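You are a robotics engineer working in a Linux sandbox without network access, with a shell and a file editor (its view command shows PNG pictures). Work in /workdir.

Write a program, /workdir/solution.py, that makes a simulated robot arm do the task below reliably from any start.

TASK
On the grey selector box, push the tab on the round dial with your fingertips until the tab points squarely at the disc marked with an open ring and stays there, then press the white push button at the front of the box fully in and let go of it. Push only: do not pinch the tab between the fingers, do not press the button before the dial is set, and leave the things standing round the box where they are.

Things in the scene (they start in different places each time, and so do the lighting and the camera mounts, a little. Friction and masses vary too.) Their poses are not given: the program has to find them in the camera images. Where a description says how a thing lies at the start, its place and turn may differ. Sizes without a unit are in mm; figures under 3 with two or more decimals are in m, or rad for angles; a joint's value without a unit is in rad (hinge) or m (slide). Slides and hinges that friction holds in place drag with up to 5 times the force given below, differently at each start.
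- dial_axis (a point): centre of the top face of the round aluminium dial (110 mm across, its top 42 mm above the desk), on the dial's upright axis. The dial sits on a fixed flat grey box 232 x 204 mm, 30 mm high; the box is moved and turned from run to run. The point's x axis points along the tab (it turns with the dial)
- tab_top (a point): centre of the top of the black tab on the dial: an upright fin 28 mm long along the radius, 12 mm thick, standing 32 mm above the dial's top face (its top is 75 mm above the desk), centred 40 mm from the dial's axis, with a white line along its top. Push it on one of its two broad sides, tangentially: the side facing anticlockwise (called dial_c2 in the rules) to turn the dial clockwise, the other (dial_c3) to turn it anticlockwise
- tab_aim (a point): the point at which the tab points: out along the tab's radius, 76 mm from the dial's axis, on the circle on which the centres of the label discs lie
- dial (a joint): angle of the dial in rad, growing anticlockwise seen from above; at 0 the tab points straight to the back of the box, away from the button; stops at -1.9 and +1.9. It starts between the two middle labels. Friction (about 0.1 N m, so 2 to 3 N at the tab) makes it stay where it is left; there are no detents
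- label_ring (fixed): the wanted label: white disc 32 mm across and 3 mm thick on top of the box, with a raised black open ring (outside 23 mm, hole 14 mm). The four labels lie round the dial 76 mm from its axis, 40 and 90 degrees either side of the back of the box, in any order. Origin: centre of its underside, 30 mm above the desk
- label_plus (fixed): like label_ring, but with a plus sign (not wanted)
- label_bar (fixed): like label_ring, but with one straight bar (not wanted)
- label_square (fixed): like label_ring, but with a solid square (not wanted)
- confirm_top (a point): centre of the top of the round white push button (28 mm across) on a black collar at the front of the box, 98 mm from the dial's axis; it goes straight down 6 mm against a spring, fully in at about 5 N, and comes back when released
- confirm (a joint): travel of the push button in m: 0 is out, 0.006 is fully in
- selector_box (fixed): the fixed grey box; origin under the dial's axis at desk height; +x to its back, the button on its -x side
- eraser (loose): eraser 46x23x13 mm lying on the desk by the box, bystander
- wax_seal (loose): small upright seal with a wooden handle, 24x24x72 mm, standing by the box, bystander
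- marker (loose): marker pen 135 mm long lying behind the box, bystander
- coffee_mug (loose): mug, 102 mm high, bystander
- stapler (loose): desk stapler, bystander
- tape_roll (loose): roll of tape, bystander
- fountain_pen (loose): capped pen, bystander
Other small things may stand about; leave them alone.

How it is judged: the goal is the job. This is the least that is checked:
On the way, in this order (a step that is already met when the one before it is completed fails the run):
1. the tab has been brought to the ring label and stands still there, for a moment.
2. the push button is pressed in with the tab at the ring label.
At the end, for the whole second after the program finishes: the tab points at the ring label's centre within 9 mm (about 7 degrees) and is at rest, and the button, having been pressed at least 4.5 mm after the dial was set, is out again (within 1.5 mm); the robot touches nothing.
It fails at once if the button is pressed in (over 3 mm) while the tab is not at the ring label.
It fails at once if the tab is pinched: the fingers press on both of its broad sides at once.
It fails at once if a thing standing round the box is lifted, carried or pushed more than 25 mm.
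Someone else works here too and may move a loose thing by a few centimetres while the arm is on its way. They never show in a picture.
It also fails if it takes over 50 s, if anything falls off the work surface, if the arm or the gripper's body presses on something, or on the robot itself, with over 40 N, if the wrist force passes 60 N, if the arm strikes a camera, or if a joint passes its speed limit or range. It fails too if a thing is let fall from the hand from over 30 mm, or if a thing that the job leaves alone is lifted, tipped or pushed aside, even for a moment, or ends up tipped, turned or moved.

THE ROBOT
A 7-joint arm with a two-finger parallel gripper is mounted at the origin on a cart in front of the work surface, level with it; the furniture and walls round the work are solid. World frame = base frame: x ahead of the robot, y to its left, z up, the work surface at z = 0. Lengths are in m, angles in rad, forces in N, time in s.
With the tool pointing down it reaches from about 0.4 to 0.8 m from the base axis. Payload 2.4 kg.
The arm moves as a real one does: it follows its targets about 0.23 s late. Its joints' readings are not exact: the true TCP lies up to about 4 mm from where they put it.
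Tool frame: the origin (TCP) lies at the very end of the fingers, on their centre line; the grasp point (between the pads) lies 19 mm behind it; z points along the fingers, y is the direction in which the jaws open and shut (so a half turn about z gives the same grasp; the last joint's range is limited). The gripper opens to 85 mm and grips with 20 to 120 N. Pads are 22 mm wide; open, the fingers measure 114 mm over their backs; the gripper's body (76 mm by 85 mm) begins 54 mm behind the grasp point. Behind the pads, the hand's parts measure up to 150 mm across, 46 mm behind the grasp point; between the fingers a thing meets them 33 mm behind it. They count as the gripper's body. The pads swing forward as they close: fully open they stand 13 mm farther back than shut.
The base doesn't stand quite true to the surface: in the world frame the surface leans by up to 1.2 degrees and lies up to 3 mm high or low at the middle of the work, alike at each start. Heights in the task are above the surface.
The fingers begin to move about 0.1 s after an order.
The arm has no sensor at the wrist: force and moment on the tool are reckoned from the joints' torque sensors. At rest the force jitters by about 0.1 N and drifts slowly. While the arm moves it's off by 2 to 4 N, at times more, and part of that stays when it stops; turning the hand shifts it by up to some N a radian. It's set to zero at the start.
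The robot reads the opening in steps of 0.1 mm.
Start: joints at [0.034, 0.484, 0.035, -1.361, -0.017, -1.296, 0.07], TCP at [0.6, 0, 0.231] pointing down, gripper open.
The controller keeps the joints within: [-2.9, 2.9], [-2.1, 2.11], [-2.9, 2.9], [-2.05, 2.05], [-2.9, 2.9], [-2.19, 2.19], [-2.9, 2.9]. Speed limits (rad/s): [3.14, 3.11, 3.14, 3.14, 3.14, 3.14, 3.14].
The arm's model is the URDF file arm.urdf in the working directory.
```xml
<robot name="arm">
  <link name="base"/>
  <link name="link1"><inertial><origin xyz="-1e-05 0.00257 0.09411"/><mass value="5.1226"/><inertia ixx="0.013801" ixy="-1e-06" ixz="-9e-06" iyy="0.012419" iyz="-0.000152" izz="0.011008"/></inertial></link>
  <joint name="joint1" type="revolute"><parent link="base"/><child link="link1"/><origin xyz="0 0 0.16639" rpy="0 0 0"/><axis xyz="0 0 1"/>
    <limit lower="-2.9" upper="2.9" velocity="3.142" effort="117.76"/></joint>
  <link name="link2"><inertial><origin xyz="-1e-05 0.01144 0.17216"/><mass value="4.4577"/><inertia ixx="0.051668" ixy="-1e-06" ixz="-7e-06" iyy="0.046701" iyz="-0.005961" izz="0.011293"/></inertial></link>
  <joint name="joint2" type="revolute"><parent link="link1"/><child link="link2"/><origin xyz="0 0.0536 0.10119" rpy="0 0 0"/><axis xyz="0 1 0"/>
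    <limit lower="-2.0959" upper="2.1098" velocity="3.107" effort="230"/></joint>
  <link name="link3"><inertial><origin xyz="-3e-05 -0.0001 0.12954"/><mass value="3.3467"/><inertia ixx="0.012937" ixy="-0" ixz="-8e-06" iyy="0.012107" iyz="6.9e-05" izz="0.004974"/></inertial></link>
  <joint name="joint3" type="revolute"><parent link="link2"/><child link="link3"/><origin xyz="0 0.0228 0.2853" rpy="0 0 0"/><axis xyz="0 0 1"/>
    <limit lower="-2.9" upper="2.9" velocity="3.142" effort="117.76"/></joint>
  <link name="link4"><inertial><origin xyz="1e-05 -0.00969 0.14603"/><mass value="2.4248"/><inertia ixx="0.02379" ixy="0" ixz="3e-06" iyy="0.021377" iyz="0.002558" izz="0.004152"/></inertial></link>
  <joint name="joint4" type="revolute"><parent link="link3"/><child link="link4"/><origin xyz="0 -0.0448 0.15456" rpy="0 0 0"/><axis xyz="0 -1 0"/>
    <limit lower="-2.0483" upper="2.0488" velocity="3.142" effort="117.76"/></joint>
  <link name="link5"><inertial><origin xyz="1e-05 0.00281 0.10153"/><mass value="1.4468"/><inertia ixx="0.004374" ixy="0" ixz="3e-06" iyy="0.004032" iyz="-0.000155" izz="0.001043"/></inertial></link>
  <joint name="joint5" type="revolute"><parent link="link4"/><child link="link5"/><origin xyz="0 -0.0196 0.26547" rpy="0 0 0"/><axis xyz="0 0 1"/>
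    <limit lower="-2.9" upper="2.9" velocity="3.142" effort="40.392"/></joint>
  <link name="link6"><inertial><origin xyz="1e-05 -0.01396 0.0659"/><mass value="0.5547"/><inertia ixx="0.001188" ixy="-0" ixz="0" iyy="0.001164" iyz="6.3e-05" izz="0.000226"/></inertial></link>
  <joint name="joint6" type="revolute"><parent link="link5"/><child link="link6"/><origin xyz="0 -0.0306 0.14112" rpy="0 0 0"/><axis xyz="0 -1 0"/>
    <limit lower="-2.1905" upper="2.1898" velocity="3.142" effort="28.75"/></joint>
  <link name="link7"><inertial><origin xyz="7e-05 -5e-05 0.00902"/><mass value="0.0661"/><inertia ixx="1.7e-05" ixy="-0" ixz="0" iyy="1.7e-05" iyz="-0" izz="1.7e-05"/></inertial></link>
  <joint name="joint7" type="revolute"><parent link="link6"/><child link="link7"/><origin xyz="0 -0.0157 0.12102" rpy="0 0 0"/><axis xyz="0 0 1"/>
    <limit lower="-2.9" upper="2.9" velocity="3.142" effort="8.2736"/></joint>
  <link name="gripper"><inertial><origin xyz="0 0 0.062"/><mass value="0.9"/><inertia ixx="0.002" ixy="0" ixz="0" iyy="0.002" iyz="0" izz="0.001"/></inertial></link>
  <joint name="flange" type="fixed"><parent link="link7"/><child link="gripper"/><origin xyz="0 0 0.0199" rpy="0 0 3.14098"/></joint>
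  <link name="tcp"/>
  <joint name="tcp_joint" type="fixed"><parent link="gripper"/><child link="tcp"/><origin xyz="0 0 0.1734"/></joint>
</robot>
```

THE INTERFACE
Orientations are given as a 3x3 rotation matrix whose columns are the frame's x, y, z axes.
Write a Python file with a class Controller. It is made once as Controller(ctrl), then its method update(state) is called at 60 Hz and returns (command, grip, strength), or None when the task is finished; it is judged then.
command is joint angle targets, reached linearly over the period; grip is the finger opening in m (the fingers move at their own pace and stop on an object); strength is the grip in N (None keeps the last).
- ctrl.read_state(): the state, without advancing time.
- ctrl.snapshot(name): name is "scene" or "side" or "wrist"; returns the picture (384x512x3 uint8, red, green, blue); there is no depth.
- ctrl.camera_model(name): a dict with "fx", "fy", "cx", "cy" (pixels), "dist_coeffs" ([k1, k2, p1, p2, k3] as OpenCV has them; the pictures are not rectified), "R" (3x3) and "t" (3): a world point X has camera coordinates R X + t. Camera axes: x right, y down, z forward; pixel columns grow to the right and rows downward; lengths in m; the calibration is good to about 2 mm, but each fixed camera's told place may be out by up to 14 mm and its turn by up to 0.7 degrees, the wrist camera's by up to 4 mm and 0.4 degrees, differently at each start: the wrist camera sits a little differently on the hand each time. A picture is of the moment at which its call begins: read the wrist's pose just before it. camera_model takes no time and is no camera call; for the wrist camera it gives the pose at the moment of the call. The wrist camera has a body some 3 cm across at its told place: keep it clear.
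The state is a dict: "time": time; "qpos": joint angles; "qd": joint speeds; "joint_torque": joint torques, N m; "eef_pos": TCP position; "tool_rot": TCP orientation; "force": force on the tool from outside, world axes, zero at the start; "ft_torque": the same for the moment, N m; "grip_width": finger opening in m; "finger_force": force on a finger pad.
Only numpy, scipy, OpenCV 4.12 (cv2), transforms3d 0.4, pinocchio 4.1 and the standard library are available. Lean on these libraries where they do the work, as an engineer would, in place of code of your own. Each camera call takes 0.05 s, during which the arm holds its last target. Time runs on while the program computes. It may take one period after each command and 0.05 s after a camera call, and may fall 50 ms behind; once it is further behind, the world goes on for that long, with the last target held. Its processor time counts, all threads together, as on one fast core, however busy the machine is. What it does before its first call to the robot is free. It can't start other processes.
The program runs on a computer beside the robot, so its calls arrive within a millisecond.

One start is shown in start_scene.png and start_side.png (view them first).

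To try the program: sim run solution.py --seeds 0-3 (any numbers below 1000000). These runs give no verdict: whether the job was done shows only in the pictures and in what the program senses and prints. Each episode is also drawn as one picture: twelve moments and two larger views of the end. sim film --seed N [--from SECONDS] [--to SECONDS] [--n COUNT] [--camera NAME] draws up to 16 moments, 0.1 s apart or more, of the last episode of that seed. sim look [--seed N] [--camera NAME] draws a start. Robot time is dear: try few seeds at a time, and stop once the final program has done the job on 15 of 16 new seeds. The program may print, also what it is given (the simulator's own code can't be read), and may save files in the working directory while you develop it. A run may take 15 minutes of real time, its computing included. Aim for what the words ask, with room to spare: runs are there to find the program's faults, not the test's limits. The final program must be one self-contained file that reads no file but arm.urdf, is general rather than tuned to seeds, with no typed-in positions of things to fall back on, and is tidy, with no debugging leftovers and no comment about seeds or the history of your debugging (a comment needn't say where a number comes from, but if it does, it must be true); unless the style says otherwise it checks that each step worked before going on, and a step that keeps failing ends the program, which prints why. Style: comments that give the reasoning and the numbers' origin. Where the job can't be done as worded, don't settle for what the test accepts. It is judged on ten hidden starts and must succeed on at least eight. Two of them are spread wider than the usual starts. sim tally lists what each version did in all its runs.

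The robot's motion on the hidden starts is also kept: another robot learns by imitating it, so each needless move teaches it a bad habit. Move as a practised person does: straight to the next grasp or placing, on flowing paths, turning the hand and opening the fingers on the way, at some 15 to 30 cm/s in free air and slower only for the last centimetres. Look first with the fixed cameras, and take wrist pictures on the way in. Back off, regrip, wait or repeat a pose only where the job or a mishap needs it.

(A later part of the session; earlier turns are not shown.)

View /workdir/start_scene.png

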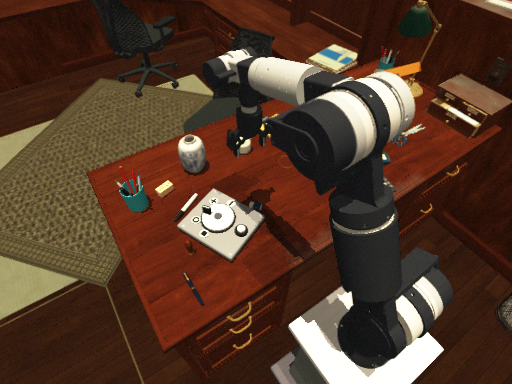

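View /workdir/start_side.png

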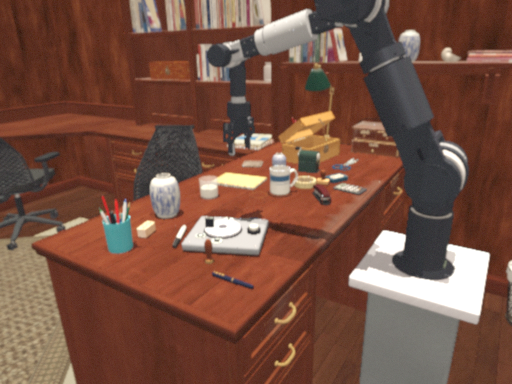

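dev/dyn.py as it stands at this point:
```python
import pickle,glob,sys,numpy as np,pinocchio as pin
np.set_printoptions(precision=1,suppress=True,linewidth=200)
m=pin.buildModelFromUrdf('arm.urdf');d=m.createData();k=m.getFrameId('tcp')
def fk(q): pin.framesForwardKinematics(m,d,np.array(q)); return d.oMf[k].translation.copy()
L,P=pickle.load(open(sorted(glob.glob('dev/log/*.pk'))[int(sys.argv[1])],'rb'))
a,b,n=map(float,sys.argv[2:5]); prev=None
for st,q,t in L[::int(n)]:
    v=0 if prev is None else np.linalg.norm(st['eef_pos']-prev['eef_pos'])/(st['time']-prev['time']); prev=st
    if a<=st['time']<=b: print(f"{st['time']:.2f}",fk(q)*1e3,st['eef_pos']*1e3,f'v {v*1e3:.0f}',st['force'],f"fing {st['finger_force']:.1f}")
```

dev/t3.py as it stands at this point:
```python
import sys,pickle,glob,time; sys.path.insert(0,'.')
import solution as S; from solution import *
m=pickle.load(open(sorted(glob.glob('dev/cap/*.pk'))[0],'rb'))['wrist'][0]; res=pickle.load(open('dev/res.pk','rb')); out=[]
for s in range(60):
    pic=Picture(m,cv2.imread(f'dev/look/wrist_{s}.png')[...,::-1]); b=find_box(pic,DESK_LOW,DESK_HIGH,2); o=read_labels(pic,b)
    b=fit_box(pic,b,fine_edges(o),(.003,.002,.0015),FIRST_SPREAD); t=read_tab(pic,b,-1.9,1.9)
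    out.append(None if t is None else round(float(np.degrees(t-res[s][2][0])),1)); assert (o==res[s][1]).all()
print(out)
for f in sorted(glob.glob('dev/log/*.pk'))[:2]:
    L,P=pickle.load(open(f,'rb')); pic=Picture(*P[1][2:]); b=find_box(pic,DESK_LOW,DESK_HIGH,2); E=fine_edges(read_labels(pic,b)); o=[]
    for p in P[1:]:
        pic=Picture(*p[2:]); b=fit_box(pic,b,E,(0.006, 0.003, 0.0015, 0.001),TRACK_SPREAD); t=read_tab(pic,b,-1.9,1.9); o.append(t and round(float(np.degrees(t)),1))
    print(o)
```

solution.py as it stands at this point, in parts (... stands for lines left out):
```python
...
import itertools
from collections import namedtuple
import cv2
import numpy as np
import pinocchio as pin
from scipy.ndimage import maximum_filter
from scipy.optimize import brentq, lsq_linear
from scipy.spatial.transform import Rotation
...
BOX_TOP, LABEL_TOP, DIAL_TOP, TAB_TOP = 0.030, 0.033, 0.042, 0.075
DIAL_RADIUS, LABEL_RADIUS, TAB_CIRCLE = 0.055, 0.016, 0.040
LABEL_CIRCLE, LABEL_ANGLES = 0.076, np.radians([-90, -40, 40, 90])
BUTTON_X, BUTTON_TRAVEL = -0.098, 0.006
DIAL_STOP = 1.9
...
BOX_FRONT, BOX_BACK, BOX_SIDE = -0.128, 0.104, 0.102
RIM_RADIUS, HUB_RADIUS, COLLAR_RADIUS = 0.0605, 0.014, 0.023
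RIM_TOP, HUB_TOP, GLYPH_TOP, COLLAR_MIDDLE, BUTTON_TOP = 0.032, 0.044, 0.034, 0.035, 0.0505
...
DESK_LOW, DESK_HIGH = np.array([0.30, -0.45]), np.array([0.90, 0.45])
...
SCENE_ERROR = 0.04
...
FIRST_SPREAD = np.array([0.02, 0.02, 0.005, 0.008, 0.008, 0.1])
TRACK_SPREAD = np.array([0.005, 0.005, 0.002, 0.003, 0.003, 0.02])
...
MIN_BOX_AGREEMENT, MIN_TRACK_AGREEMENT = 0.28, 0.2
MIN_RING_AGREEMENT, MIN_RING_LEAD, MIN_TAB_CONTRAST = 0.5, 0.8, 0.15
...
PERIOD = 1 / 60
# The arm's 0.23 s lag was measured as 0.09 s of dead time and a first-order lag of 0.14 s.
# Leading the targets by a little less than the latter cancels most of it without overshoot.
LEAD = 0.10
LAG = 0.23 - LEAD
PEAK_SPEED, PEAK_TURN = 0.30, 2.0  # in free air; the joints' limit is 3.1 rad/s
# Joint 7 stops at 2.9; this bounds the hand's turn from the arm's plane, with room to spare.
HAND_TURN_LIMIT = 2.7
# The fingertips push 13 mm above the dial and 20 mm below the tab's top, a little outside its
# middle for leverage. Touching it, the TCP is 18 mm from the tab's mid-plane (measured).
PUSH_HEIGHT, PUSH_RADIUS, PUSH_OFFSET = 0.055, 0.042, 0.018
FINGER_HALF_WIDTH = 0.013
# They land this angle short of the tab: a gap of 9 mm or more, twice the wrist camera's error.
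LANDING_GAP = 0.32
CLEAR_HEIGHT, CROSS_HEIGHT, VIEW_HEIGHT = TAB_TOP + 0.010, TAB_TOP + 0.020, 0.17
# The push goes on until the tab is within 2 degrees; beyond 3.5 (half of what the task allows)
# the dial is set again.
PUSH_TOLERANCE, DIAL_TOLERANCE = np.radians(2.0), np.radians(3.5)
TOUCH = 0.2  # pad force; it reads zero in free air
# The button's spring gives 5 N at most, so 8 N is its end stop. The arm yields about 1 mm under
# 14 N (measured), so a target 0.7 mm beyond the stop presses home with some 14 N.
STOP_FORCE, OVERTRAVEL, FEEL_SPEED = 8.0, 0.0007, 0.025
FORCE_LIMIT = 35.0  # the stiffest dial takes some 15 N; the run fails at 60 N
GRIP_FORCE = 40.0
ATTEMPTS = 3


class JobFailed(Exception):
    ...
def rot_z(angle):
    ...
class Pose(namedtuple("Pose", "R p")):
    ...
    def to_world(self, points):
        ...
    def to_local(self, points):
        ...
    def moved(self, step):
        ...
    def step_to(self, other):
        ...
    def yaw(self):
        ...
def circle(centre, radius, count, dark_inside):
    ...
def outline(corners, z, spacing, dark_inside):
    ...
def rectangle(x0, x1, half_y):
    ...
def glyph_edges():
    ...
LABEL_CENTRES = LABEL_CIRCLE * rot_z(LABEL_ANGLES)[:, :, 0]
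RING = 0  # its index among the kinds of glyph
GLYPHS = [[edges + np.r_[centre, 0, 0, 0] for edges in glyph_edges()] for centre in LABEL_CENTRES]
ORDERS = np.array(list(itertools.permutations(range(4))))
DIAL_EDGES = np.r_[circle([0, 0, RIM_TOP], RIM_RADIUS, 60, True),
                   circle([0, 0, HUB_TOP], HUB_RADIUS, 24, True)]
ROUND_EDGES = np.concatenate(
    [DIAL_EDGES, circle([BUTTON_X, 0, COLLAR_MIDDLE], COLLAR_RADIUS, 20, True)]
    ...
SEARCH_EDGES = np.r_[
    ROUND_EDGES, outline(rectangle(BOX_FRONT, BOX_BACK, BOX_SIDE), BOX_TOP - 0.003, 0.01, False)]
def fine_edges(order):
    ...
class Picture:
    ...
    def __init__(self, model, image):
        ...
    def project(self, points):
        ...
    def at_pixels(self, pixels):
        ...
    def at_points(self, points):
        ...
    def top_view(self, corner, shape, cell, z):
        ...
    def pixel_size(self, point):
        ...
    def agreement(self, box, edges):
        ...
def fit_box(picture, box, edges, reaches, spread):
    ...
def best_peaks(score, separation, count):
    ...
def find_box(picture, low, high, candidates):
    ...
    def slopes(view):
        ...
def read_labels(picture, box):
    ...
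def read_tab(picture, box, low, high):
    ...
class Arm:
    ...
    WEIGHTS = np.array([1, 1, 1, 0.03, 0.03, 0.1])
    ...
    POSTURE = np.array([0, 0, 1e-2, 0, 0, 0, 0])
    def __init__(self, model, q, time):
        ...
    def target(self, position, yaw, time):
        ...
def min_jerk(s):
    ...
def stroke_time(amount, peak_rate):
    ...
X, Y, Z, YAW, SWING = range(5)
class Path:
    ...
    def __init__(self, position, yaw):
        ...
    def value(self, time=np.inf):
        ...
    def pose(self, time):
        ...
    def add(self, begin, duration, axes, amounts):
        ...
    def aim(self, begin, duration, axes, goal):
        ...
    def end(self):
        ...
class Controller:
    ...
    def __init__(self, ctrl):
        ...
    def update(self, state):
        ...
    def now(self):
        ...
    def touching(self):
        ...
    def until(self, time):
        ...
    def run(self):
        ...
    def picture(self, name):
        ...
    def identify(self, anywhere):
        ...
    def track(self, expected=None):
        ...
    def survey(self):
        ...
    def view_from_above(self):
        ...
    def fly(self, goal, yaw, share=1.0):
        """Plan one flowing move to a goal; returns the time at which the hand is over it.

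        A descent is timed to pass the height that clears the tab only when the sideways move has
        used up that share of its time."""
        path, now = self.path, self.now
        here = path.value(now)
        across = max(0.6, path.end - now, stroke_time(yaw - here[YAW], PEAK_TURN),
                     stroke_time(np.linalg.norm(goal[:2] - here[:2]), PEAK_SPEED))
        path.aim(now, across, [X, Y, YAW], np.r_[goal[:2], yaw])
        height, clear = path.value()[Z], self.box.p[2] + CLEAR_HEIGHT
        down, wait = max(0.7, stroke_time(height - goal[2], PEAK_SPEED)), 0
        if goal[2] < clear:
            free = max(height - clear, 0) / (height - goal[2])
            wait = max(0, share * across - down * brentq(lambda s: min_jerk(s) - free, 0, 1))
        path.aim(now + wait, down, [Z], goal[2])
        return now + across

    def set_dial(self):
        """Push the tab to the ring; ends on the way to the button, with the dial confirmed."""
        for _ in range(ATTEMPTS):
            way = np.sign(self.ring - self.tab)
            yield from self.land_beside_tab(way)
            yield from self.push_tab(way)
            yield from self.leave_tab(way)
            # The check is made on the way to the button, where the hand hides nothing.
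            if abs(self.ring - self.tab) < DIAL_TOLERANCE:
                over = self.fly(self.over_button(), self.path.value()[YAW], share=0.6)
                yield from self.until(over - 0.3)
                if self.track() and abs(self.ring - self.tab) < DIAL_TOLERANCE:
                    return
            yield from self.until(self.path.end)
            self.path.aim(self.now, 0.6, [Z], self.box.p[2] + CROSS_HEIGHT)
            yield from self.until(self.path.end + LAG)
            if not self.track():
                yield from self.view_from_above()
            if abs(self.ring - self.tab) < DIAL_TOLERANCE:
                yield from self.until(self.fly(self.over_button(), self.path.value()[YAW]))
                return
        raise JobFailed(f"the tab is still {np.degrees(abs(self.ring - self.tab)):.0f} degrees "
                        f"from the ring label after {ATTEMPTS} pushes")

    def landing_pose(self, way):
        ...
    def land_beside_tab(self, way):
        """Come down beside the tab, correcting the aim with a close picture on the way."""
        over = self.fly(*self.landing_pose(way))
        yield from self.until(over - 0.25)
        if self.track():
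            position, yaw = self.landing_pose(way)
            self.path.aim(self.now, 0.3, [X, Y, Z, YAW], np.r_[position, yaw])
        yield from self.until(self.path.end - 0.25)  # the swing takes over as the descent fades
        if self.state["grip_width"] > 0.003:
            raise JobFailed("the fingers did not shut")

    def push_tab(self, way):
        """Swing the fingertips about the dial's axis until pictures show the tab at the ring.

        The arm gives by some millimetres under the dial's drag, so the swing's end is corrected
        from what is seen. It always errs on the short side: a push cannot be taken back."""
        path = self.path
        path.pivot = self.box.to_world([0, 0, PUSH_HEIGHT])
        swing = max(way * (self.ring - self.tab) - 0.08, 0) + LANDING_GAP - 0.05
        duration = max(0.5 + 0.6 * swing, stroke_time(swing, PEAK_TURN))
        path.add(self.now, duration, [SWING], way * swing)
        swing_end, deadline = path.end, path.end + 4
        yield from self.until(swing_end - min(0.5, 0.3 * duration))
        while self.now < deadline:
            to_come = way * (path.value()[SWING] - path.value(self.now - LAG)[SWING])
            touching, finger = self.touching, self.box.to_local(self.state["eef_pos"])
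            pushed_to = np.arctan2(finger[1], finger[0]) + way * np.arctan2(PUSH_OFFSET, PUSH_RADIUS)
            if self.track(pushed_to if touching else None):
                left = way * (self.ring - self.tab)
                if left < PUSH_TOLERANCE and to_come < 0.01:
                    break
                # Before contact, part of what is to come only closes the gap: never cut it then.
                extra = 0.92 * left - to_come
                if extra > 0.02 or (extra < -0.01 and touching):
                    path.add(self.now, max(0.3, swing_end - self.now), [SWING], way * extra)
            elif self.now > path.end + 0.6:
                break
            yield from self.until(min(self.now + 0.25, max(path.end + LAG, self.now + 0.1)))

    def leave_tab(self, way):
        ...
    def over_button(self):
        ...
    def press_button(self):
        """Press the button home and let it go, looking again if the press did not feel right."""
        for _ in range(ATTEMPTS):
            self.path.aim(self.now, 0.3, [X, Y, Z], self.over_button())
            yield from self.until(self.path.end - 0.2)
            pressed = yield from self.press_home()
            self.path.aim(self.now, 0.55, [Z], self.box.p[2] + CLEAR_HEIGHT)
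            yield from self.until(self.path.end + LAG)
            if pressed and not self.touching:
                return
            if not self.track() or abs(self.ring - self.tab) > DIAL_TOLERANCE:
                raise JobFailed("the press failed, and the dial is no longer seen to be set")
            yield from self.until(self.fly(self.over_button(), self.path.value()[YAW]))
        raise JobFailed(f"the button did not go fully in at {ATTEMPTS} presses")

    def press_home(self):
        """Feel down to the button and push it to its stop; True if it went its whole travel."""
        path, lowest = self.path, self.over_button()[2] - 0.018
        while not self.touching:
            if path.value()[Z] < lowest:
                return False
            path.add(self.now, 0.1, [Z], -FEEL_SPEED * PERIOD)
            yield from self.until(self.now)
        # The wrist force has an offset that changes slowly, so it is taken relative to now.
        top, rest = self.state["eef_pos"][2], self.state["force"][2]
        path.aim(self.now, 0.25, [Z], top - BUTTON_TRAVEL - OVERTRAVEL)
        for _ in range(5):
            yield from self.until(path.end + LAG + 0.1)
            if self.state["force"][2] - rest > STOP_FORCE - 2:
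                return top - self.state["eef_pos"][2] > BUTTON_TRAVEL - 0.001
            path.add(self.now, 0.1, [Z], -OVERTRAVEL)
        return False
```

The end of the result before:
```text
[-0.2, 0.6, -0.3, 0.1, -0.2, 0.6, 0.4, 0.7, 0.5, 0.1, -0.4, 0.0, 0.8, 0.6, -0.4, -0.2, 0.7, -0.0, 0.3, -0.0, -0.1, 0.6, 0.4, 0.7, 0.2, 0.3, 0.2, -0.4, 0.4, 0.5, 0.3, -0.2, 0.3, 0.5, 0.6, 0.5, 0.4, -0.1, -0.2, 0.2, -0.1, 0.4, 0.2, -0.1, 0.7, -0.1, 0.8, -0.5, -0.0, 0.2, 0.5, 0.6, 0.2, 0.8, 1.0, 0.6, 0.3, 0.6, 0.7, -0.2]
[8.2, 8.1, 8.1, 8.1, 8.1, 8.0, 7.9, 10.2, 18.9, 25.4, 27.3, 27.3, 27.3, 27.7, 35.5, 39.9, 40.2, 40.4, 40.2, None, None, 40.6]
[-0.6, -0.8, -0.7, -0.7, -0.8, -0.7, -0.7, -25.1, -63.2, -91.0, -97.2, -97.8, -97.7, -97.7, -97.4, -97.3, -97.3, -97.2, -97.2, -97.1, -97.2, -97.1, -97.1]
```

```bash
cd /workdir; python - <<'E'
s=open('solution.py').read()
s=s.replace("""# The button's spring gives 5 N at most, so 8 N is its end stop. The arm yields about 1 mm under
# 14 N (measured), so a target 0.7 mm beyond the stop presses home with some 14 N.
STOP_FORCE, OVERTRAVEL, FEEL_SPEED = 8.0, 0.0007, 0.025""","""# The button's spring gives about 5 N at most, so a rise of 7 N is its end stop. The arm yields
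# about 1 mm under 14 N (measured), so a target 0.7 mm beyond the stop presses it firmly home.
STOP_FORCE, OVERTRAVEL, FEEL_SPEED = 7.0, 0.0007, 0.025""").replace("STOP_FORCE - 2","STOP_FORCE")
s=s.replace("""            yield from self.until(self.path.end)
            self.path.aim(self.now, 0.6, [Z], self.box.p[2] + CROSS_HEIGHT)
""","""                self.path.aim(self.now, self.path.end - self.now, [Z], self.box.p[2] + CROSS_HEIGHT)
""")
open('solution.py','w').write(s)
E
cat solution.py dev/wrap.py > dev/logged.py; sim run dev/logged.py --seeds 1-3
```

```text
seed 1: ran (7.76 s, 0.12 s of it while the program computed)
  peaks (forces smoothed over 0.04 s; joint_speed as a share of its limit): {'wrist_N': 13.73, 'joint_speed': 0.56}
  printed:
      t 0.15 identify True scene [ 0.525  0.216 -0.003] box [0.52  0.218 0.001] yaw 31 tab -0.7
      t 1.58 seen True tab -0.9 ring -90 tcp [ 33.   11.2 188. ] pad 0.0
      t 3.07 seen True tab -49.8 ring -90 tcp [41.8 17.1 56.6] pad 4.9
      t 3.37 seen True tab -76.8 ring -90 tcp [41.1 17.1 56.3] pad 4.9
      t 3.67 seen True tab -91.1 ring -90 tcp [40.8 17.  56.2] pad 4.8
      t 4.50 seen True tab -90.8 ring -90 tcp [ 23.4 -32.5  91.4] pad 0.0
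      t 5.70 press True tcp [-97.4  -0.1  43.8] pad 4.3
    Done: tab -0.8 degrees from the ring label, button pressed and let go.
seed 2: ran (6.72 s, 0.05 s of it while the program computed)
  peaks (forces smoothed over 0.04 s; joint_speed as a share of its limit): {'wrist_N': 10.27, 'joint_speed': 0.51}
  printed:
      t 0.15 identify True scene [ 0.597  0.006 -0.006] box [ 0.604 -0.01   0.   ] yaw -22 tab 19.3
      t 0.50 seen True tab 19.4 ring -40 tcp [  6.7  17.3 219.6] pad 0.0
      t 1.87 seen True tab -8.1 ring -40 tcp [42.6 20.  55.5] pad 4.4
      t 2.17 seen True tab -31.1 ring -40 tcp [42.4 20.2 55.6] pad 4.2
      t 2.47 seen True tab -39.1 ring -40 tcp [42.3 20.3 55.7] pad 3.9
      t 2.65 seen True tab -39.8 ring -40 tcp [42.4 20.2 55.8] pad 3.9
      t 3.63 seen True tab -39.8 ring -40 tcp [-26.3 -27.4  89.3] pad 0.0
      t 4.73 press True tcp [-96.9  -0.   45.3] pad 3.7
    Done: tab +0.2 degrees from the ring label, button pressed and let go.
seed 3: ran (7.15 s, 0.13 s of it while the program computed)
  peaks (forces smoothed over 0.04 s; joint_speed as a share of its limit): {'wrist_N': 12.31, 'joint_speed': 0.48}
  printed:
      t 0.16 identify True scene [0.622 0.006 0.004] box [0.624 0.002 0.003] yaw 14 tab -9.8
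      t 0.51 seen True tab -9.8 ring 40 tcp [ -6.3  -8.7 217. ] pad 0.0
      t 1.81 seen True tab 9.2 ring 40 tcp [ 42.4 -19.8  55.7] pad 3.4
      t 2.11 seen True tab 30.1 ring 40 tcp [ 42.6 -19.8  55.7] pad 3.2
      t 2.41 seen True tab 38.1 ring 40 tcp [ 42.5 -19.8  55.8] pad 2.9
      t 2.59 seen True tab 39.3 ring 40 tcp [ 42.5 -19.8  55.8] pad 2.9
      t 3.56 seen True tab 39.4 ring 40 tcp [-25.5  26.4  89.7] pad 0.0
      t 5.09 press True tcp [-97.3   0.2  42.3] pad 6.1
    Done: tab -0.6 degrees from the ring label, button pressed and let go.
seed 1 drawn, picture: /workdir/pics/film_7_1.png
seed 2 drawn, picture: /workdir/pics/film_7_2.png
seed 3 drawn, picture: /workdir/pics/film_7_3.png
3 run
```

View /workdir/pics/film_7_1.png

```bash
cd /workdir; python dev/dyn.py 2 0 7 5; echo; python dev/dyn.py 4 3.6 5.5 2
```

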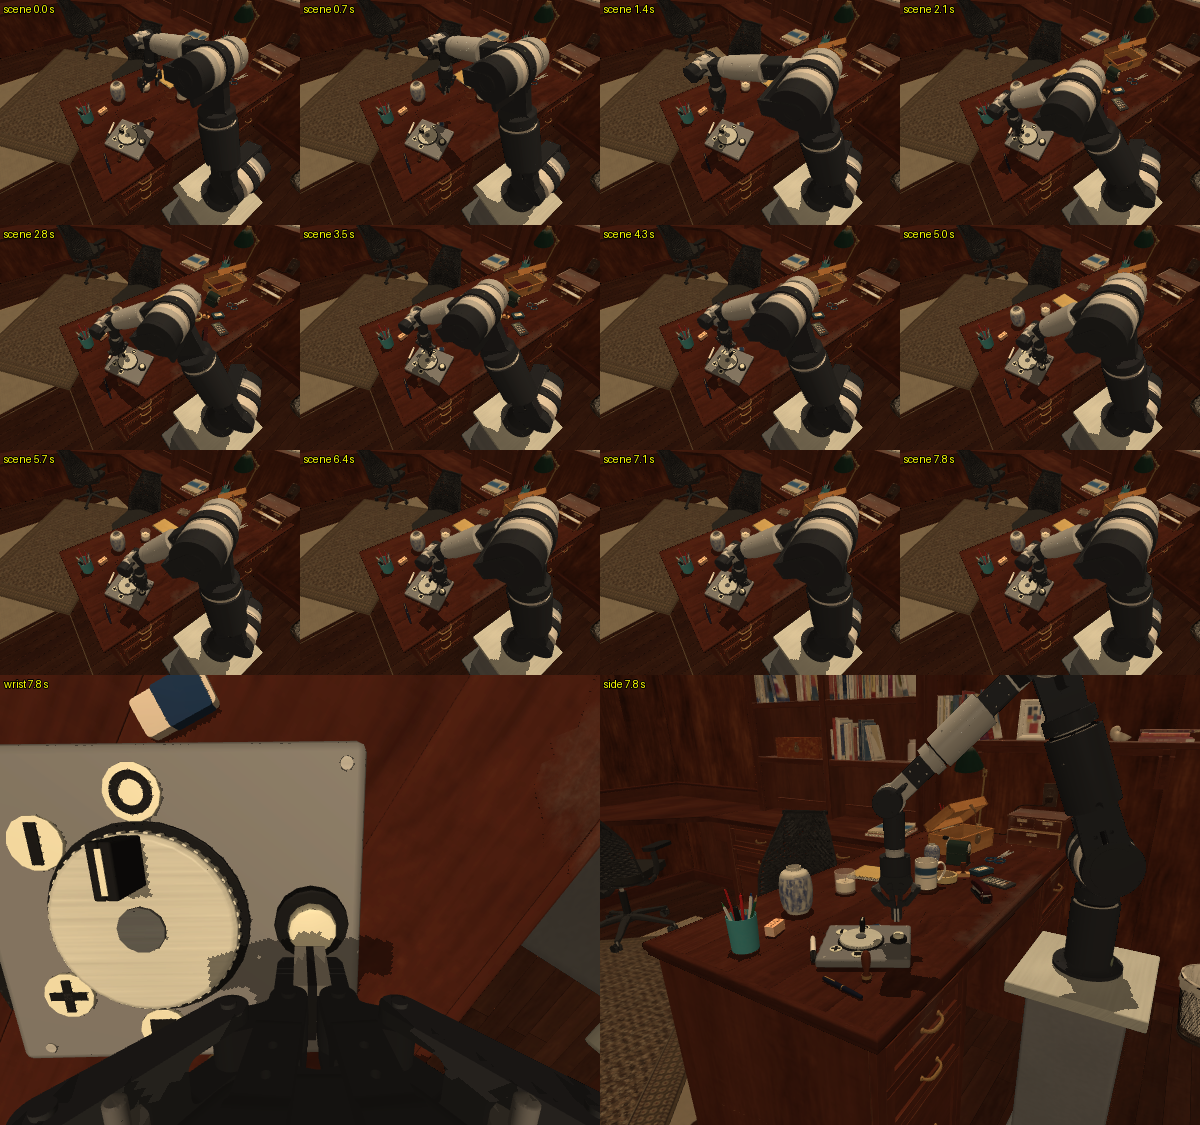

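```text
0.00 [599.6   0.1 230.9] [599.6   0.1 230.9] v 0 [0. 0. 0.] fing 0.0
0.23 [599.2   1.8 230.9] [599.6   0.1 230.9] v 0 [-0.  -0.1 -0. ] fing 0.0
0.32 [597.9   7.  230.9] [599.6   0.1 231.1] v 2 [0.1 0.2 0.1] fing 0.0
0.40 [595.5  16.  230.9] [599.4   1.1 231.3] v 13 [ 0.4 -0.   0. ] fing 0.0
0.48 [592.2  28.9 230.9] [598.4   4.7 231.1] v 45 [0.9 0.7 0.3] fing 0.0
0.57 [587.9  45.7 230.9] [596.6  11.5 230.9] v 85 [ 1.1 -0.7  0.6] fing 0.0
0.65 [582.7  65.6 230.9] [594.   21.9 230.9] v 129 [ 1.8  0.7 -0. ] fing 0.0
0.73 [576.9  88.  230.9] [590.6  35.9 230.9] v 173 [-0.6  0.3 -1.2] fing 0.0
0.82 [570.6 112.4 230.9] [586.4  53.1 231. ] v 212 [ 1.1  2.4 -0.8] fing 0.0
0.90 [564.3 137.3 230.9] [581.4  73.  231.1] v 246 [1.7 2.1 0.7] fing 0.0
0.98 [558.1 161.9 230.9] [576.   95.  231.2] v 272 [1.5 1.7 1. ] fing 0.0
1.07 [552.2 185.5 230.9] [570.1 118.4 231.3] v 289 [ 2.1  0.9 -0.5] fing 0.0
1.15 [546.9 206.9 227.6] [564.1 142.4 231.3] v 296 [ 2.3  2.6 -0.9] fing 0.0
1.23 [542.4 225.2 217.3] [558.  165.8 231.2] v 291 [1.7 3.5 0.9] fing 0.0
1.32 [538.6 240.2 200.3] [552.5 188.  229.3] v 276 [1.9 3.5 2.2] fing 0.0
1.40 [535.8 251.2 177.8] [548.3 208.6 223.1] v 262 [2.8 2.7 1.9] fing 0.0
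1.48 [533.9 258.2 152.2] [544.1 226.  210.9] v 261 [2.7 3.8 2.5] fing 0.0
1.57 [532.9 261.8 125.4] [540.4 240.2 193.2] v 275 [3.3 5.1 0.7] fing 0.0
1.70 [532.3 261.4  87. ] [535.9 254.7 158.4] v 285 [2.4 4.2 0.7] fing 0.0
1.78 [531.6 259.2  69.1] [535.  259.7 135.1] v 286 [1.9 5.  0.4] fing 0.0
1.87 [532.  259.1  57.5] [533.6 261.4 111. ] v 290 [2.  4.8 0.4] fing 0.0
1.95 [532.6 259.5  52.6] [532.3 261.2  90. ] v 253 [3.2 4.9 0.3] fing 0.0
2.03 [533.6 259.2  52.9] [531.6 260.8  74.3] v 189 [3.3 5.6 0.1] fing 0.0
2.12 [535.7 258.5  55.4] [531.7 260.8  64.4] v 119 [ 2.6  3.7 -1. ] fing 0.0
2.20 [538.9 257.1  56. ] [532.5 260.9  59.7] v 58 [ 2.2  4.2 -1.5] fing 0.0
2.28 [543.1 254.8  56. ] [533.2 260.   57.6] v 29 [ 1.8  4.9 -0.5] fing 0.0
2.37 [547.9 251.3  56. ] [535.8 259.1  57.1] v 33 [ 1.9  4.7 -0.9] fing 0.0
2.45 [552.9 246.6  56. ] [539.7 257.7  57. ] v 50 [ 1.9  5.  -0.5] fing 0.0
2.53 [557.5 240.7  56. ] [543.8 255.   57. ] v 58 [ 0.6  3.9 -0.8] fing 0.0
2.62 [561.2 233.7  56. ] [547.8 252.3  56.9] v 59 [-2.3 11.4  1.2] fing 4.4
2.70 [563.5 226.1  56. ] [552.  249.4  56.9] v 61 [-2.  11.5  0.7] fing 4.5
2.78 [564.5 218.5  56. ] [556.6 244.5  57.1] v 80 [ 1.6 13.1 -1.7] fing 4.8
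2.87 [564.2 211.4  56. ] [560.7 238.3  57.2] v 90 [ 5.3 11.4 -3.6] fing 4.9
2.95 [563.  205.4  56. ] [563.9 231.4  57.1] v 91 [ 3.8  9.9 -1.6] fing 4.9
3.03 [561.3 200.7  56. ] [565.7 224.4  57.1] v 87 [ 8.2  8.9 -1.6] fing 4.9
3.17 [558.6 195.   56. ] [566.1 213.8  57.1] v 80 [ 9.1  5.4 -4.9] fing 4.9
3.25 [556.1 190.7  56. ] [565.4 208.4  57.1] v 65 [10.3  4.  -6. ] fing 4.9
3.33 [553.8 187.6  56. ] [564.  203.3  57.1] v 63 [ 7.5  2.9 -5.4] fing 4.9
3.47 [553.4 187.6  56. ] [560.6 195.7  56.9] v 62 [ 7.6  1.3 -5.5] fing 4.9
3.55 [554.5 189.   56. ] [558.8 192.8  56.9] v 41 [ 8.6  3.  -7.7] fing 5.0
3.63 [554.6 189.1  56. ] [558.1 191.8  56.8] v 15 [ 8.   2.2 -7.9] fing 4.9
3.77 [555.7 189.7  58. ] [558.  191.7  56.8] v 1 [ 7.7  2.1 -7.9] fing 4.8
3.85 [559.6 191.9  66.5] [558.  191.7  56.8] v 0 [ 7.8  2.  -7.9] fing 4.8
3.93 [561.8 193.2  78.6] [557.8 191.8  57.8] v 12 [ 4.3  6.2 -9.1] fing 4.3
4.02 [560.8 192.6  90. ] [557.8 191.7  62.4] v 55 [-3.4  2.4 -3.1] fing 0.9
4.10 [553.1 190.9  97.1] [558.4 191.9  70.8] v 101 [-4.7  1.7 -2.8] fing 0.0
4.18 [535.  187.3  98.3] [559.1 192.4  80.8] v 121 [-3.8  0.6 -0.7] fing 0.0
4.27 [509.3 182.1  94.9] [555.7 192.1  89.7] v 114 [-3.5  0.9 -0.2] fing 0.0
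4.35 [481.4 176.4  88.9] [543.3 189.4  94.2] v 162 [-5.5  1.6 -0.7] fing 0.0
4.43 [456.9 171.6  80.4] [524.5 185.6  94.5] v 230 [-4.4 -0.4 -0.9] fing 0.0
4.57 [434.5 167.5  65.3] [487.8 178.6  88.6] v 283 [-4.1  0.8 -0.5] fing 0.0
4.65 [433.2 167.6  58.9] [467.8 174.7  82.6] v 255 [-5.4 -0.5  0.9] fing 0.0
4.73 [437.4 168.6  55.9] [452.5 171.8  75. ] v 209 [-5.3  0.8 -0.2] fing 0.0
4.82 [438.9 168.8  52.2] [443.5 170.   67.8] v 138 [-4.7  0.6  0.2] fing 0.0
4.90 [438.9 168.8  51.7] [441.4 169.9  62.8] v 66 [-4.6  0.2  1.8] fing 0.0
4.98 [438.9 168.8  49.7] [440.8 169.9  58.4] v 54 [-4.8 -1.2  0.9] fing 0.0
5.07 [438.9 168.8  47.6] [440.1 169.7  54.8] v 44 [-4.7 -0.3  0.9] fing 0.0
5.15 [438.9 168.8  45.5] [439.7 169.2  52.1] v 34 [-4.3  0.6  1.9] fing 0.0
5.23 [438.9 168.8  43.8] [439.5 169.   49.8] v 28 [-4.3  2.   3.6] fing 0.8
5.32 [438.9 168.8  43.1] [439.6 169.   47.7] v 24 [-4.4  1.6  4.8] fing 1.4
5.40 [438.9 168.8  42.7] [439.6 169.   46.1] v 19 [-4.2  0.9  6. ] fing 1.9
5.48 [438.9 168.8  43.5] [439.6 169.   44.8] v 16 [-4.2  0.8  6.4] fing 2.2
5.57 [438.9 168.8  43.5] [439.6 169.   44.2] v 8 [-4.1  1.   9.7] fing 3.8
5.65 [438.9 168.8  43.5] [439.6 169.   44.2] v 0 [-4.6  0.8 10.5] fing 4.3
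5.73 [438.9 168.8  44.9] [439.6 169.   44.2] v 0 [-4.9  0.6 10.7] fing 4.3
5.82 [438.9 168.8  54.8] [439.6 169.   44.2] v 0 [-4.9  0.6 10.6] fing 4.3
5.90 [438.7 168.7  69.5] [439.5 168.9  45. ] v 10 [-1.8  2.6  5.5] fing 2.2
5.98 [438.7 168.7  82.9] [437.8 167.9  50.1] v 65 [-6.2  0.8  1.1] fing 0.6
6.07 [438.8 168.8  90.1] [436.8 167.5  59.9] v 119 [-4.2  0.3 -0.2] fing 0.0
6.15 [438.9 168.8  89.6] [438.1 168.2  71.8] v 144 [-5.8  0.7 -0.4] fing 0.0
6.23 [438.9 168.8  86.3] [439.4 168.9  81.1] v 112 [-6.1  1.   0.2] fing 0.0
6.32 [438.9 168.8  86.2] [439.6 169.1  85.1] v 48 [-6.8  1.2 -0.5] fing 0.0

3.60 [519.6  26.7  69.2] [576.4  -0.5  90.8] v 292 [-0.1 -2.6  1.9] fing 0.0
3.63 [509.2  31.9  61. ] [567.9   3.8  88.8] v 291 [-1.1 -1.8  0.7] fing 0.0
3.72 [510.1  31.9  58.6] [548.2  13.5  82.2] v 275 [-2.7 -2.1 -0.8] fing 0.0
3.75 [509.6  32.1  56.7] [541.5  16.7  79.5] v 238 [-3.4 -1.5  1.1] fing 0.0
3.78 [509.8  31.9  55.4] [535.7  19.7  76.6] v 214 [-2.2 -0.9  1.3] fing 0.0
3.82 [510.6  31.4  54.1] [530.5  22.2  73.6] v 194 [-2.8 -0.8  1.4] fing 0.0
3.85 [511.7  30.8  52.1] [526.   24.4  70.7] v 174 [-2.  -0.8  1.7] fing 0.0
3.88 [512.8  30.3  51.2] [522.3  26.1  67.9] v 149 [-1.8 -1.3  0.7] fing 0.0
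3.92 [513.4  30.1  51.1] [519.5  27.4  65.3] v 121 [-2.1 -1.4  1.3] fing 0.0
3.95 [513.5  30.1  51. ] [517.6  28.3  63.1] v 92 [-2.2 -1.5  0.6] fing 0.0
3.98 [513.6  30.1  50.6] [516.6  28.9  61.2] v 66 [-1.5 -1.5  0.3] fing 0.0
4.02 [513.6  30.1  49.7] [516.1  29.2  59.6] v 52 [-1.3 -2.2  0.3] fing 0.0
4.05 [513.6  30.1  48.9] [515.8  29.5  58.1] v 46 [-0.3 -2.7  0.5] fing 0.0
4.08 [513.6  30.1  48.1] [515.6  29.6  56.7] v 43 [-0.3 -2.3  1. ] fing 0.0
4.12 [513.6  30.1  47.2] [515.5  29.6  55.4] v 40 [-0.5 -2.4  1.5] fing 0.0
4.15 [513.6  30.1  46.4] [515.2  29.6  54.1] v 39 [-0.9 -2.8  1. ] fing 0.0
4.18 [513.6  30.1  45.6] [515.   29.7  52.9] v 37 [-1.6 -2.7  1.8] fing 0.0
4.22 [513.6  30.1  44.7] [514.8  29.7  51.7] v 35 [-1.4 -2.   1.7] fing 0.0
4.25 [513.6  30.1  44. ] [514.6  29.7  50.6] v 33 [-0.5 -2.   3. ] fing 0.8
4.28 [513.6  30.1  44.1] [514.6  29.7  49.7] v 29 [ 0.  -2.6  3.8] fing 1.0
4.32 [513.6  30.1  44.3] [514.6  29.7  48.8] v 26 [ 0.2 -2.9  4.2] fing 1.3
4.35 [513.6  30.1  43.7] [514.6  29.7  48. ] v 24 [ 0.9 -3.1  4.6] fing 1.5
4.38 [513.6  30.1  43.2] [514.6  29.8  47.3] v 21 [ 1.7 -3.5  5.3] fing 1.7
4.42 [513.6  30.1  43.2] [514.7  29.7  46.7] v 18 [ 2.  -3.   5.9] fing 1.9
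4.45 [513.6  30.1  43.6] [514.7  29.8  46.2] v 16 [ 2.1 -2.4  6.2] fing 2.0
4.48 [513.6  30.1  43.9] [514.7  29.8  45.7] v 14 [ 2.4 -2.8  6.3] fing 2.1
4.52 [513.6  30.1  43.9] [514.7  29.8  45.3] v 12 [ 2.3 -2.7  6.8] fing 2.3
4.55 [513.6  30.1  43.9] [514.7  29.8  45. ] v 9 [ 2.6 -2.9  7.2] fing 2.3
4.58 [513.6  30.1  43.9] [514.6  29.8  44.8] v 6 [ 2.8 -2.8  7.8] fing 2.6
4.62 [513.6  30.1  43.9] [514.7  29.8  44.8] v 2 [ 2.6 -2.8 10.2] fing 3.8
4.65 [513.6  30.1  43.9] [514.7  29.8  44.8] v 1 [ 2.6 -2.4 10. ] fing 3.7
4.68 [513.6  30.1  43.9] [514.7  29.8  44.8] v 0 [ 2.3 -2.5 10.2] fing 3.7
4.72 [513.6  30.1  43.9] [514.7  29.8  44.8] v 0 [ 2.4 -2.6 10.1] fing 3.7
4.75 [513.6  30.1  44.5] [514.7  29.8  44.8] v 0 [ 2.3 -2.6 10.1] fing 3.7
4.78 [513.6  30.1  46.5] [514.7  29.8  44.8] v 0 [ 2.4 -2.6 10. ] fing 3.7
4.82 [513.6  30.1  50.1] [514.7  29.8  44.8] v 0 [ 2.4 -2.6 10. ] fing 3.7
4.85 [513.5  30.1  54.7] [514.7  29.8  44.8] v 0 [ 2.5 -2.6 10. ] fing 3.7
4.88 [513.5  30.1  60. ] [514.7  29.8  44.8] v 1 [ 2.7 -2.7  9.4] fing 3.4
4.92 [513.4  30.1  65.8] [514.6  29.7  45.1] v 9 [ 4.6 -2.6  6.6] fing 2.3
4.95 [513.4  30.1  71.6] [514.2  29.7  45.9] v 28 [ 4.3 -1.2  5.4] fing 2.0
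4.98 [513.4  30.1  76.9] [513.3  29.6  47.6] v 56 [ 3.2 -0.7  3.7] fing 1.5
5.02 [513.4  30.1  81.5] [512.2  29.5  50. ] v 81 [1.3 0.2 1.1] fing 0.8
5.05 [513.4  30.1  85.1] [511.2  29.4  53.3] v 101 [-1.3 -1.3 -0.8] fing 0.0
5.08 [513.4  30.1  87.5] [510.7  29.5  57.1] v 117 [-0.7 -1.3 -1. ] fing 0.0
5.12 [513.5  30.1  88.7] [510.9  29.5  61.5] v 131 [-1.4 -1.7 -1.1] fing 0.0
5.15 [513.5  30.1  88.7] [511.5  29.6  66.1] v 140 [-1.3 -2.3 -0.1] fing 0.0
5.18 [513.6  30.1  87.8] [512.2  29.7  70.6] v 138 [-1.2 -1.9 -0. ] fing 0.0
5.22 [513.6  30.1  86.3] [512.9  29.8  74.8] v 125 [-2.2 -2.5  0.7] fing 0.0
5.25 [513.6  30.1  85. ] [513.5  29.9  78.2] v 105 [-2.1 -2.1  0.6] fing 0.0
5.28 [513.6  30.1  84.6] [513.9  30.   80.8] v 79 [-2.1 -1.9  0.5] fing 0.0
5.32 [513.6  30.1  84.6] [514.1  30.   82.5] v 53 [-1.9 -1.6  0.3] fing 0.0
5.35 [513.6  30.1  84.6] [514.1  30.   83.5] v 29 [-2.5 -1.7  0.8] fing 0.0
5.38 [513.6  30.1  84.6] [513.9  30.   83.9] v 14 [-2.7 -1.6  0.3] fing 0.0
```

```bash
cd /workdir; python - <<'E'
s=open('solution.py').read()
s=s.replace("""# The button's spring gives about 5 N at most, so a rise of 7 N is its end stop. The arm yields
# about 1 mm under 14 N (measured), so a target 0.7 mm beyond the stop presses it firmly home.
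STOP_FORCE, OVERTRAVEL, FEEL_SPEED = 7.0, 0.0007, 0.025""","""# From first touch the button's spring adds under 4 N, so a rise of 6 N is its end stop. The arm
# yields 1 mm under 10 to 15 N (both measured): a target that far past the stop presses it home.
STOP_FORCE, OVERTRAVEL, FEEL_SPEED = 6.0, 0.001, 0.025""")
s=s.replace("down, wait = max(0.7, stroke_time(height - goal[2], PEAK_SPEED)), 0","down, wait = max(0.7, across, stroke_time(height - goal[2], PEAK_SPEED)), 0")
s=s.replace("""        over = self.fly(*self.landing_pose(way))
        yield from self.until(over - 0.25)
""","""        self.fly(*self.landing_pose(way))
        yield from self.until(self.path.end - 0.65)
""").replace("0.92 * left","0.9 * left")
s=s.replace("for _ in range(5):\n            yield from self.until(path.end + LAG + 0.1)","for _ in range(ATTEMPTS):\n            yield from self.until(path.end + LAG + 0.1)")
open('solution.py','w').write(s)
E
cat > dev/t4.py <<'E'
import sys,pickle,glob,time; sys.path.insert(0,'.')
import solution as S; from solution import *
np.set_printoptions(precision=2,suppress=True,linewidth=200)
# kinematic dry run with ideal senses
q0=np.array([0.034,0.484,0.035,-1.361,-0.017,-1.296,0.07])
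class Fake:
    t=0
    def read_state(s): return dict(time=s.t,qpos=q0,eef_pos=np.array([.5996,0,.231]),tool_rot=np.diag([1.,-1,-1]),force=np.zeros(3),finger_force=0,grip_width=0)
for x,y,yaw,ring,tab in itertools.product((.46,.70),(-.14,.30),(-65,48),(-90,90,40),(25,)):
    f=Fake(); c=Controller(f); c.box=Pose(rot_z(np.radians(yaw)),np.array([x,y,0])); c.ring=np.radians(ring); c.tab=np.radians(tab); way=np.sign(ring-tab)
    rec=[]
    def go(T):
        while f.t<T:
            f.t+=PERIOD; p,w=c.path.pose(f.t); q=c.arm.target(p,w,f.t); pin.framesForwardKinematics(c.arm.model,c.arm.data,c.arm.q); M=c.arm.data.oMf[c.arm.tcp]
            l=rot_z(-c.tab)@c.box.to_local(M.translation)
            d=np.hypot(max(abs(l[0]-.04)-.014,0),max(abs(l[1])-.006,0))
            rec.append(np.r_[np.linalg.norm(M.translation-p)*1e3,np.degrees(np.arccos(min(1,-M.rotation[2,2]))),c.arm.q,d if l[2]<.08 else 1])
    c.fly(*c.landing_pose(way)); go(c.path.end-.25); n0=len(rec); c.path.pivot=c.box.to_world([0,0,.055]); sw=abs(c.ring-c.tab)+LANDING_GAP
    c.path.add(f.t,max(.5+.6*sw,stroke_time(sw,PEAK_TURN)),[SWING],way*sw); go(c.path.end); c.tab=c.ring
    g=c.leave_tab(way); next(g); go(f.t+.3); n1=len(rec); c.fly(c.over_button(),c.path.value()[YAW],share=.6); go(c.path.end); c.path.add(f.t,.5,[Z],-.013); go(c.path.end)
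    r=np.array(rec); print(x,y,yaw,ring,'err %.1f tilt %.1f'%tuple(r[:,:2].max(0)),'qmax',abs(r[:,2:9]).max(0),'qd %.2f'%(abs(np.diff(r[:,2:9],axis=0)).max()*60),'gap land %.0f, to button %.0f'%(r[:n0,9].min()*1e3,r[n1+12:,9].min()*1e3),'T %.1f'%f.t)
D=pickle.load(open(sorted(glob.glob('dev/cap/*.pk'))[0],'rb')); res=pickle.load(open('dev/res.pk','rb'))
S.MIN_BOX_AGREEMENT=0
for cam in ('scene','wrist'):
    o=[]
    for s in range(24):
        im=cv2.imread(f'dev/look/{cam}_{s}.png')[...,::-1].copy(); pic=Picture(D[cam][0],im); b=find_box(pic,DESK_LOW,DESK_HIGH,2)
        cv2.fillPoly(im,[pic.project(b.to_world(np.c_[np.array(rectangle(-.15,.13,.125)),[.02]*4]))[0].astype('i4')],(130,55,35)); pic=Picture(D[cam][0],im)
        o.append(pic.agreement(find_box(pic,DESK_LOW,DESK_HIGH,4),SEARCH_EDGES).mean())
    print(cam,'false scores',np.array(o))
for f in sorted(glob.glob('dev/cap/*.pk')):
    d=pickle.load(open(f,'rb')); pic=Picture(*d['side']); b=find_box(pic,DESK_LOW,DESK_HIGH,4); print('side',b.p,np.degrees(b.yaw),pic.agreement(b,SEARCH_EDGES).mean())
E
python dev/t4.py
```

```text
0.46 -0.14 -65 -90 err 0.2 tilt 3.4 qmax [0.35 0.53 0.11 2.   0.09 1.3  2.6 ] qd 1.88 gap land 24, to button 70 T 5.2
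0.46 -0.14 -65 90 err 0.2 tilt 3.4 qmax [0.34 0.53 0.11 2.   0.09 1.3  0.73] qd 1.83 gap land 24, to button 70 T 4.8
0.46 -0.14 -65 40 err 0.2 tilt 3.4 qmax [0.34 0.52 0.11 2.   0.09 1.3  0.73] qd 1.21 gap land 24, to button 91 T 4.4
0.46 -0.14 48 -90 err 0.0 tilt 0.6 qmax [0.44 0.53 0.04 2.   0.02 1.3  1.72] qd 2.25 gap land 24, to button 70 T 5.7
0.46 -0.14 48 90 err 0.0 tilt 0.6 qmax [0.44 0.51 0.04 2.   0.02 1.3  2.82] qd 2.28 gap land 24, to button 70 T 4.3
0.46 -0.14 48 40 err 0.0 tilt 0.6 qmax [0.44 0.51 0.04 2.   0.02 1.3  1.95] qd 2.29 gap land 24, to button 91 T 3.9
0.46 0.3 -65 -90 err 0.0 tilt 1.6 qmax [0.84 0.65 0.07 1.85 0.09 1.3  2.85] qd 2.01 gap land 31, to button 70 T 6.5
0.46 0.3 -65 90 err 0.0 tilt 0.0 qmax [0.78 0.64 0.04 1.77 0.03 1.3  1.6 ] qd 1.94 gap land 24, to button 70 T 5.3
0.46 0.3 -65 40 err 0.0 tilt 0.0 qmax [0.78 0.63 0.04 1.77 0.03 1.3  1.6 ] qd 1.60 gap land 24, to button 91 T 4.9
0.46 0.3 48 -90 err 0.0 tilt 0.0 qmax [0.69 0.65 0.04 2.   0.03 1.3  1.35] qd 1.85 gap land 24, to button 70 T 6.8
0.46 0.3 48 90 err 0.0 tilt 0.0 qmax [0.7  0.65 0.04 2.   0.03 1.3  1.79] qd 1.86 gap land 24, to button 70 T 5.7
0.46 0.3 48 40 err 0.0 tilt 0.0 qmax [0.65 0.65 0.04 2.   0.03 1.3  0.92] qd 1.19 gap land 24, to button 91 T 5.3
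0.7 -0.14 -65 -90 err 0.0 tilt 0.0 qmax [0.23 1.01 0.04 1.36 0.03 1.4  2.7 ] qd 1.93 gap land 24, to button 70 T 5.4
0.7 -0.14 -65 90 err 0.0 tilt 0.0 qmax [0.23 1.01 0.04 1.36 0.03 1.36 0.83] qd 1.88 gap land 24, to button 70 T 4.7
0.7 -0.14 -65 40 err 0.0 tilt 0.0 qmax [0.23 0.98 0.04 1.36 0.03 1.36 0.83] qd 1.24 gap land 24, to button 91 T 4.3
0.7 -0.14 48 -90 err 0.0 tilt 0.0 qmax [0.29 1.01 0.04 1.36 0.03 1.33 1.67] qd 2.19 gap land 24, to button 70 T 5.7
0.7 -0.14 48 90 err 0.0 tilt 0.0 qmax [0.29 0.97 0.04 1.36 0.03 1.39 2.66] qd 1.96 gap land 24, to button 70 T 4.4
0.7 -0.14 48 40 err 0.0 tilt 0.0 qmax [0.29 0.97 0.04 1.36 0.03 1.39 1.79] qd 1.85 gap land 24, to button 91 T 4.0
0.7 0.3 -65 -90 err 0.0 tilt 0.8 qmax [0.58 1.17 0.04 1.36 0.04 1.52 2.85] qd 1.99 gap land 29, to button 72 T 6.6
0.7 0.3 -65 90 err 0.0 tilt 0.0 qmax [0.56 1.15 0.04 1.36 0.03 1.45 1.43] qd 1.94 gap land 24, to button 70 T 5.2
0.7 0.3 -65 40 err 0.0 tilt 0.0 qmax [0.56 1.06 0.04 1.36 0.03 1.38 1.43] qd 1.47 gap land 24, to button 91 T 4.8
0.7 0.3 48 -90 err 0.0 tilt 0.0 qmax [0.5  1.17 0.04 1.36 0.03 1.43 1.16] qd 1.89 gap land 24, to button 70 T 6.6
0.7 0.3 48 90 err 0.0 tilt 0.0 qmax [0.5  1.16 0.04 1.36 0.03 1.52 2.  ] qd 1.90 gap land 24, to button 70 T 5.8
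0.7 0.3 48 40 err 0.0 tilt 0.0 qmax [0.48 1.16 0.04 1.36 0.03 1.52 1.12] qd 1.43 gap land 24, to button 91 T 5.4
scene false scores [0.15 0.15 0.13 0.15 0.18 0.16 0.16 0.14 0.15 0.17 0.16 0.16 0.18 0.16 0.17 0.15 0.14 0.17 0.17 0.16 0.14 0.16 0.15 0.15]
wrist false scores [0.06 0.06 0.07 0.05 0.08 0.06 0.05 0.05 0.07 0.07 0.05 0.08 0.04 0.06 0.04 0.05 0.05 0.05 0.06 0.04 0.06 0.06 0.05 0.07]
side [ 0.52  0.05 -0.  ] -11.38717819022332 0.30012313
side [ 0.51  0.21 -0.  ] 30.019849093716264 0.37807408
```

```bash
cd /workdir; sed -i 's/^HAND_TURN_LIMIT = 2.7/HAND_TURN_LIMIT = 2.6/' solution.py
cat solution.py dev/wrap.py > dev/fault1.py; cat >> dev/fault1.py <<'E'
    def survey(s):
        s.box=find_box(s.picture("scene"),DESK_LOW,DESK_HIGH,2)
        yield from s.view_from_above()
    n=0
    def push_tab(s,way):
        s.n+=1; r=s.ring
        if s.n==1: s.ring=r+way*.14
        yield from super().push_tab(way)
        s.ring=r
E
cat solution.py dev/wrap.py > dev/fault2.py; echo "HAND_TURN_LIMIT=1.6" >> dev/fault2.py
sim run dev/fault1.py --seeds 55; sim run dev/fault2.py --seeds 21;  cat solution.py dev/wrap.py > dev/logged.py; sim run dev/logged.py --seeds 27
```

```text
seed 55: ran (11.78 s, 0.2 s of it while the program computed)
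  peaks (forces smoothed over 0.04 s; joint_speed as a share of its limit): {'wrist_N': 15.6, 'joint_speed': 0.58}
  printed:
      t 0.50 identify True scene [ 0.601  0.23  -0.005] box [0.599 0.228 0.003] yaw -24 tab -21.6
      t 1.40 seen True tab -21.9 ring 90 tcp [ 41.2 -37.1 148.1] pad 0.0
      t 3.45 seen True tab 61.6 ring 98 tcp [ 43.  -21.5  55.7] pad 5.7
      t 3.75 seen True tab 79.4 ring 98 tcp [ 43.3 -21.6  55.4] pad 5.7
      t 4.05 seen True tab 95.4 ring 98 tcp [ 42.7 -21.2  55. ] pad 5.5
      t 4.23 seen True tab 97.2 ring 98 tcp [ 42.7 -21.3  55.1] pad 5.4
      t 5.02 seen True tab 97.4 ring 90 tcp [ 42.1 -22.6  94. ] pad 0.0
      t 5.48 seen True tab 97.0 ring 90 tcp [36.9  2.8 94.2] pad 0.0
      t 6.37 seen True tab 97.4 ring 90 tcp [38.7 24.5 54.2] pad 0.0
      t 6.67 seen True tab 97.1 ring 90 tcp [41.7 20.1 54.2] pad 0.0
      t 6.97 seen True tab 96.6 ring 90 tcp [42.  19.2 55.3] pad 4.1
      t 7.27 seen True tab 94.1 ring 90 tcp [42.5 19.4 55.6] pad 4.9
      t 7.57 seen True tab 92.2 ring 90 tcp [42.6 19.5 55.7] pad 5.0
      t 7.75 seen True tab 90.6 ring 90 tcp [42.4 19.5 55.7] pad 4.9
      t 8.40 seen True tab 91.0 ring 90 tcp [35.9 34.5 91.4] pad 0.0
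      t 9.70 press True tcp [-97.8   0.4  43.3] pad 5.0
    Done: tab +1.0 degrees from the ring label, button pressed and let go.
seed 55 drawn, picture: /workdir/pics/film_8_55.png
1 run
seed 21: ran (6.93 s, 0.13 s of it while the program computed)
  peaks (forces smoothed over 0.04 s; joint_speed as a share of its limit): {'wrist_N': 10.53, 'joint_speed': 0.71}
  printed:
      t 0.23 identify True scene [0.56  0.176 0.009] box [0.559 0.177 0.001] yaw -30 tab -3.5
      t 0.78 seen True tab -3.6 ring 40 tcp [ 85.7 -76.1 199.8] pad 0.0
      t 1.93 seen True tab 12.1 ring 40 tcp [ 42.6 -19.6  55.7] pad 2.7
      t 2.23 seen True tab 30.9 ring 40 tcp [ 42.7 -19.7  55.7] pad 2.5
      t 2.53 seen True tab 37.8 ring 40 tcp [ 42.6 -19.7  55.6] pad 2.4
      t 2.72 seen True tab 40.6 ring 40 tcp [ 42.3 -19.7  54.8] pad 2.4
      t 3.70 seen True tab 40.8 ring 40 tcp [-28.3  29.   87.8] pad 0.0
      t 4.95 press True tcp [-97.5   0.   43.9] pad 5.1
    Done: tab +0.8 degrees from the ring label, button pressed and let go.
seed 21 drawn, picture: /workdir/pics/film_9_21.png
1 run
seed 27: ran (7.47 s, 0.16 s of it while the program computed)
  peaks (forces smoothed over 0.04 s; joint_speed as a share of its limit): {'wrist_N': 13.54, 'joint_speed': 0.54}
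  printed:
      t 0.17 identify True scene [ 0.517 -0.041 -0.01 ] box [ 0.515 -0.054 -0.002] yaw -37 tab -22.8
      t 1.21 seen True tab -22.6 ring 40 tcp [ 32.2  -6.4 175.3] pad 0.0
      t 2.51 seen True tab 5.2 ring 40 tcp [ 43.  -17.7  55.6] pad 3.6
      t 2.81 seen True tab 28.1 ring 40 tcp [ 42.9 -17.7  55.7] pad 3.6
      t 3.11 seen True tab 37.6 ring 40 tcp [ 42.8 -17.6  55.9] pad 3.3
      t 3.29 seen True tab 38.8 ring 40 tcp [ 42.8 -17.6  55.8] pad 3.2
      t 4.24 seen True tab 38.9 ring 40 tcp [-25.3  26.   88.7] pad 0.0
      t 5.41 press True tcp [-97.3   0.4  46.7] pad 6.8
    Done: tab -1.1 degrees from the ring label, button pressed and let go.
seed 27 drawn, picture: /workdir/pics/film_10_27.png
1 run
```

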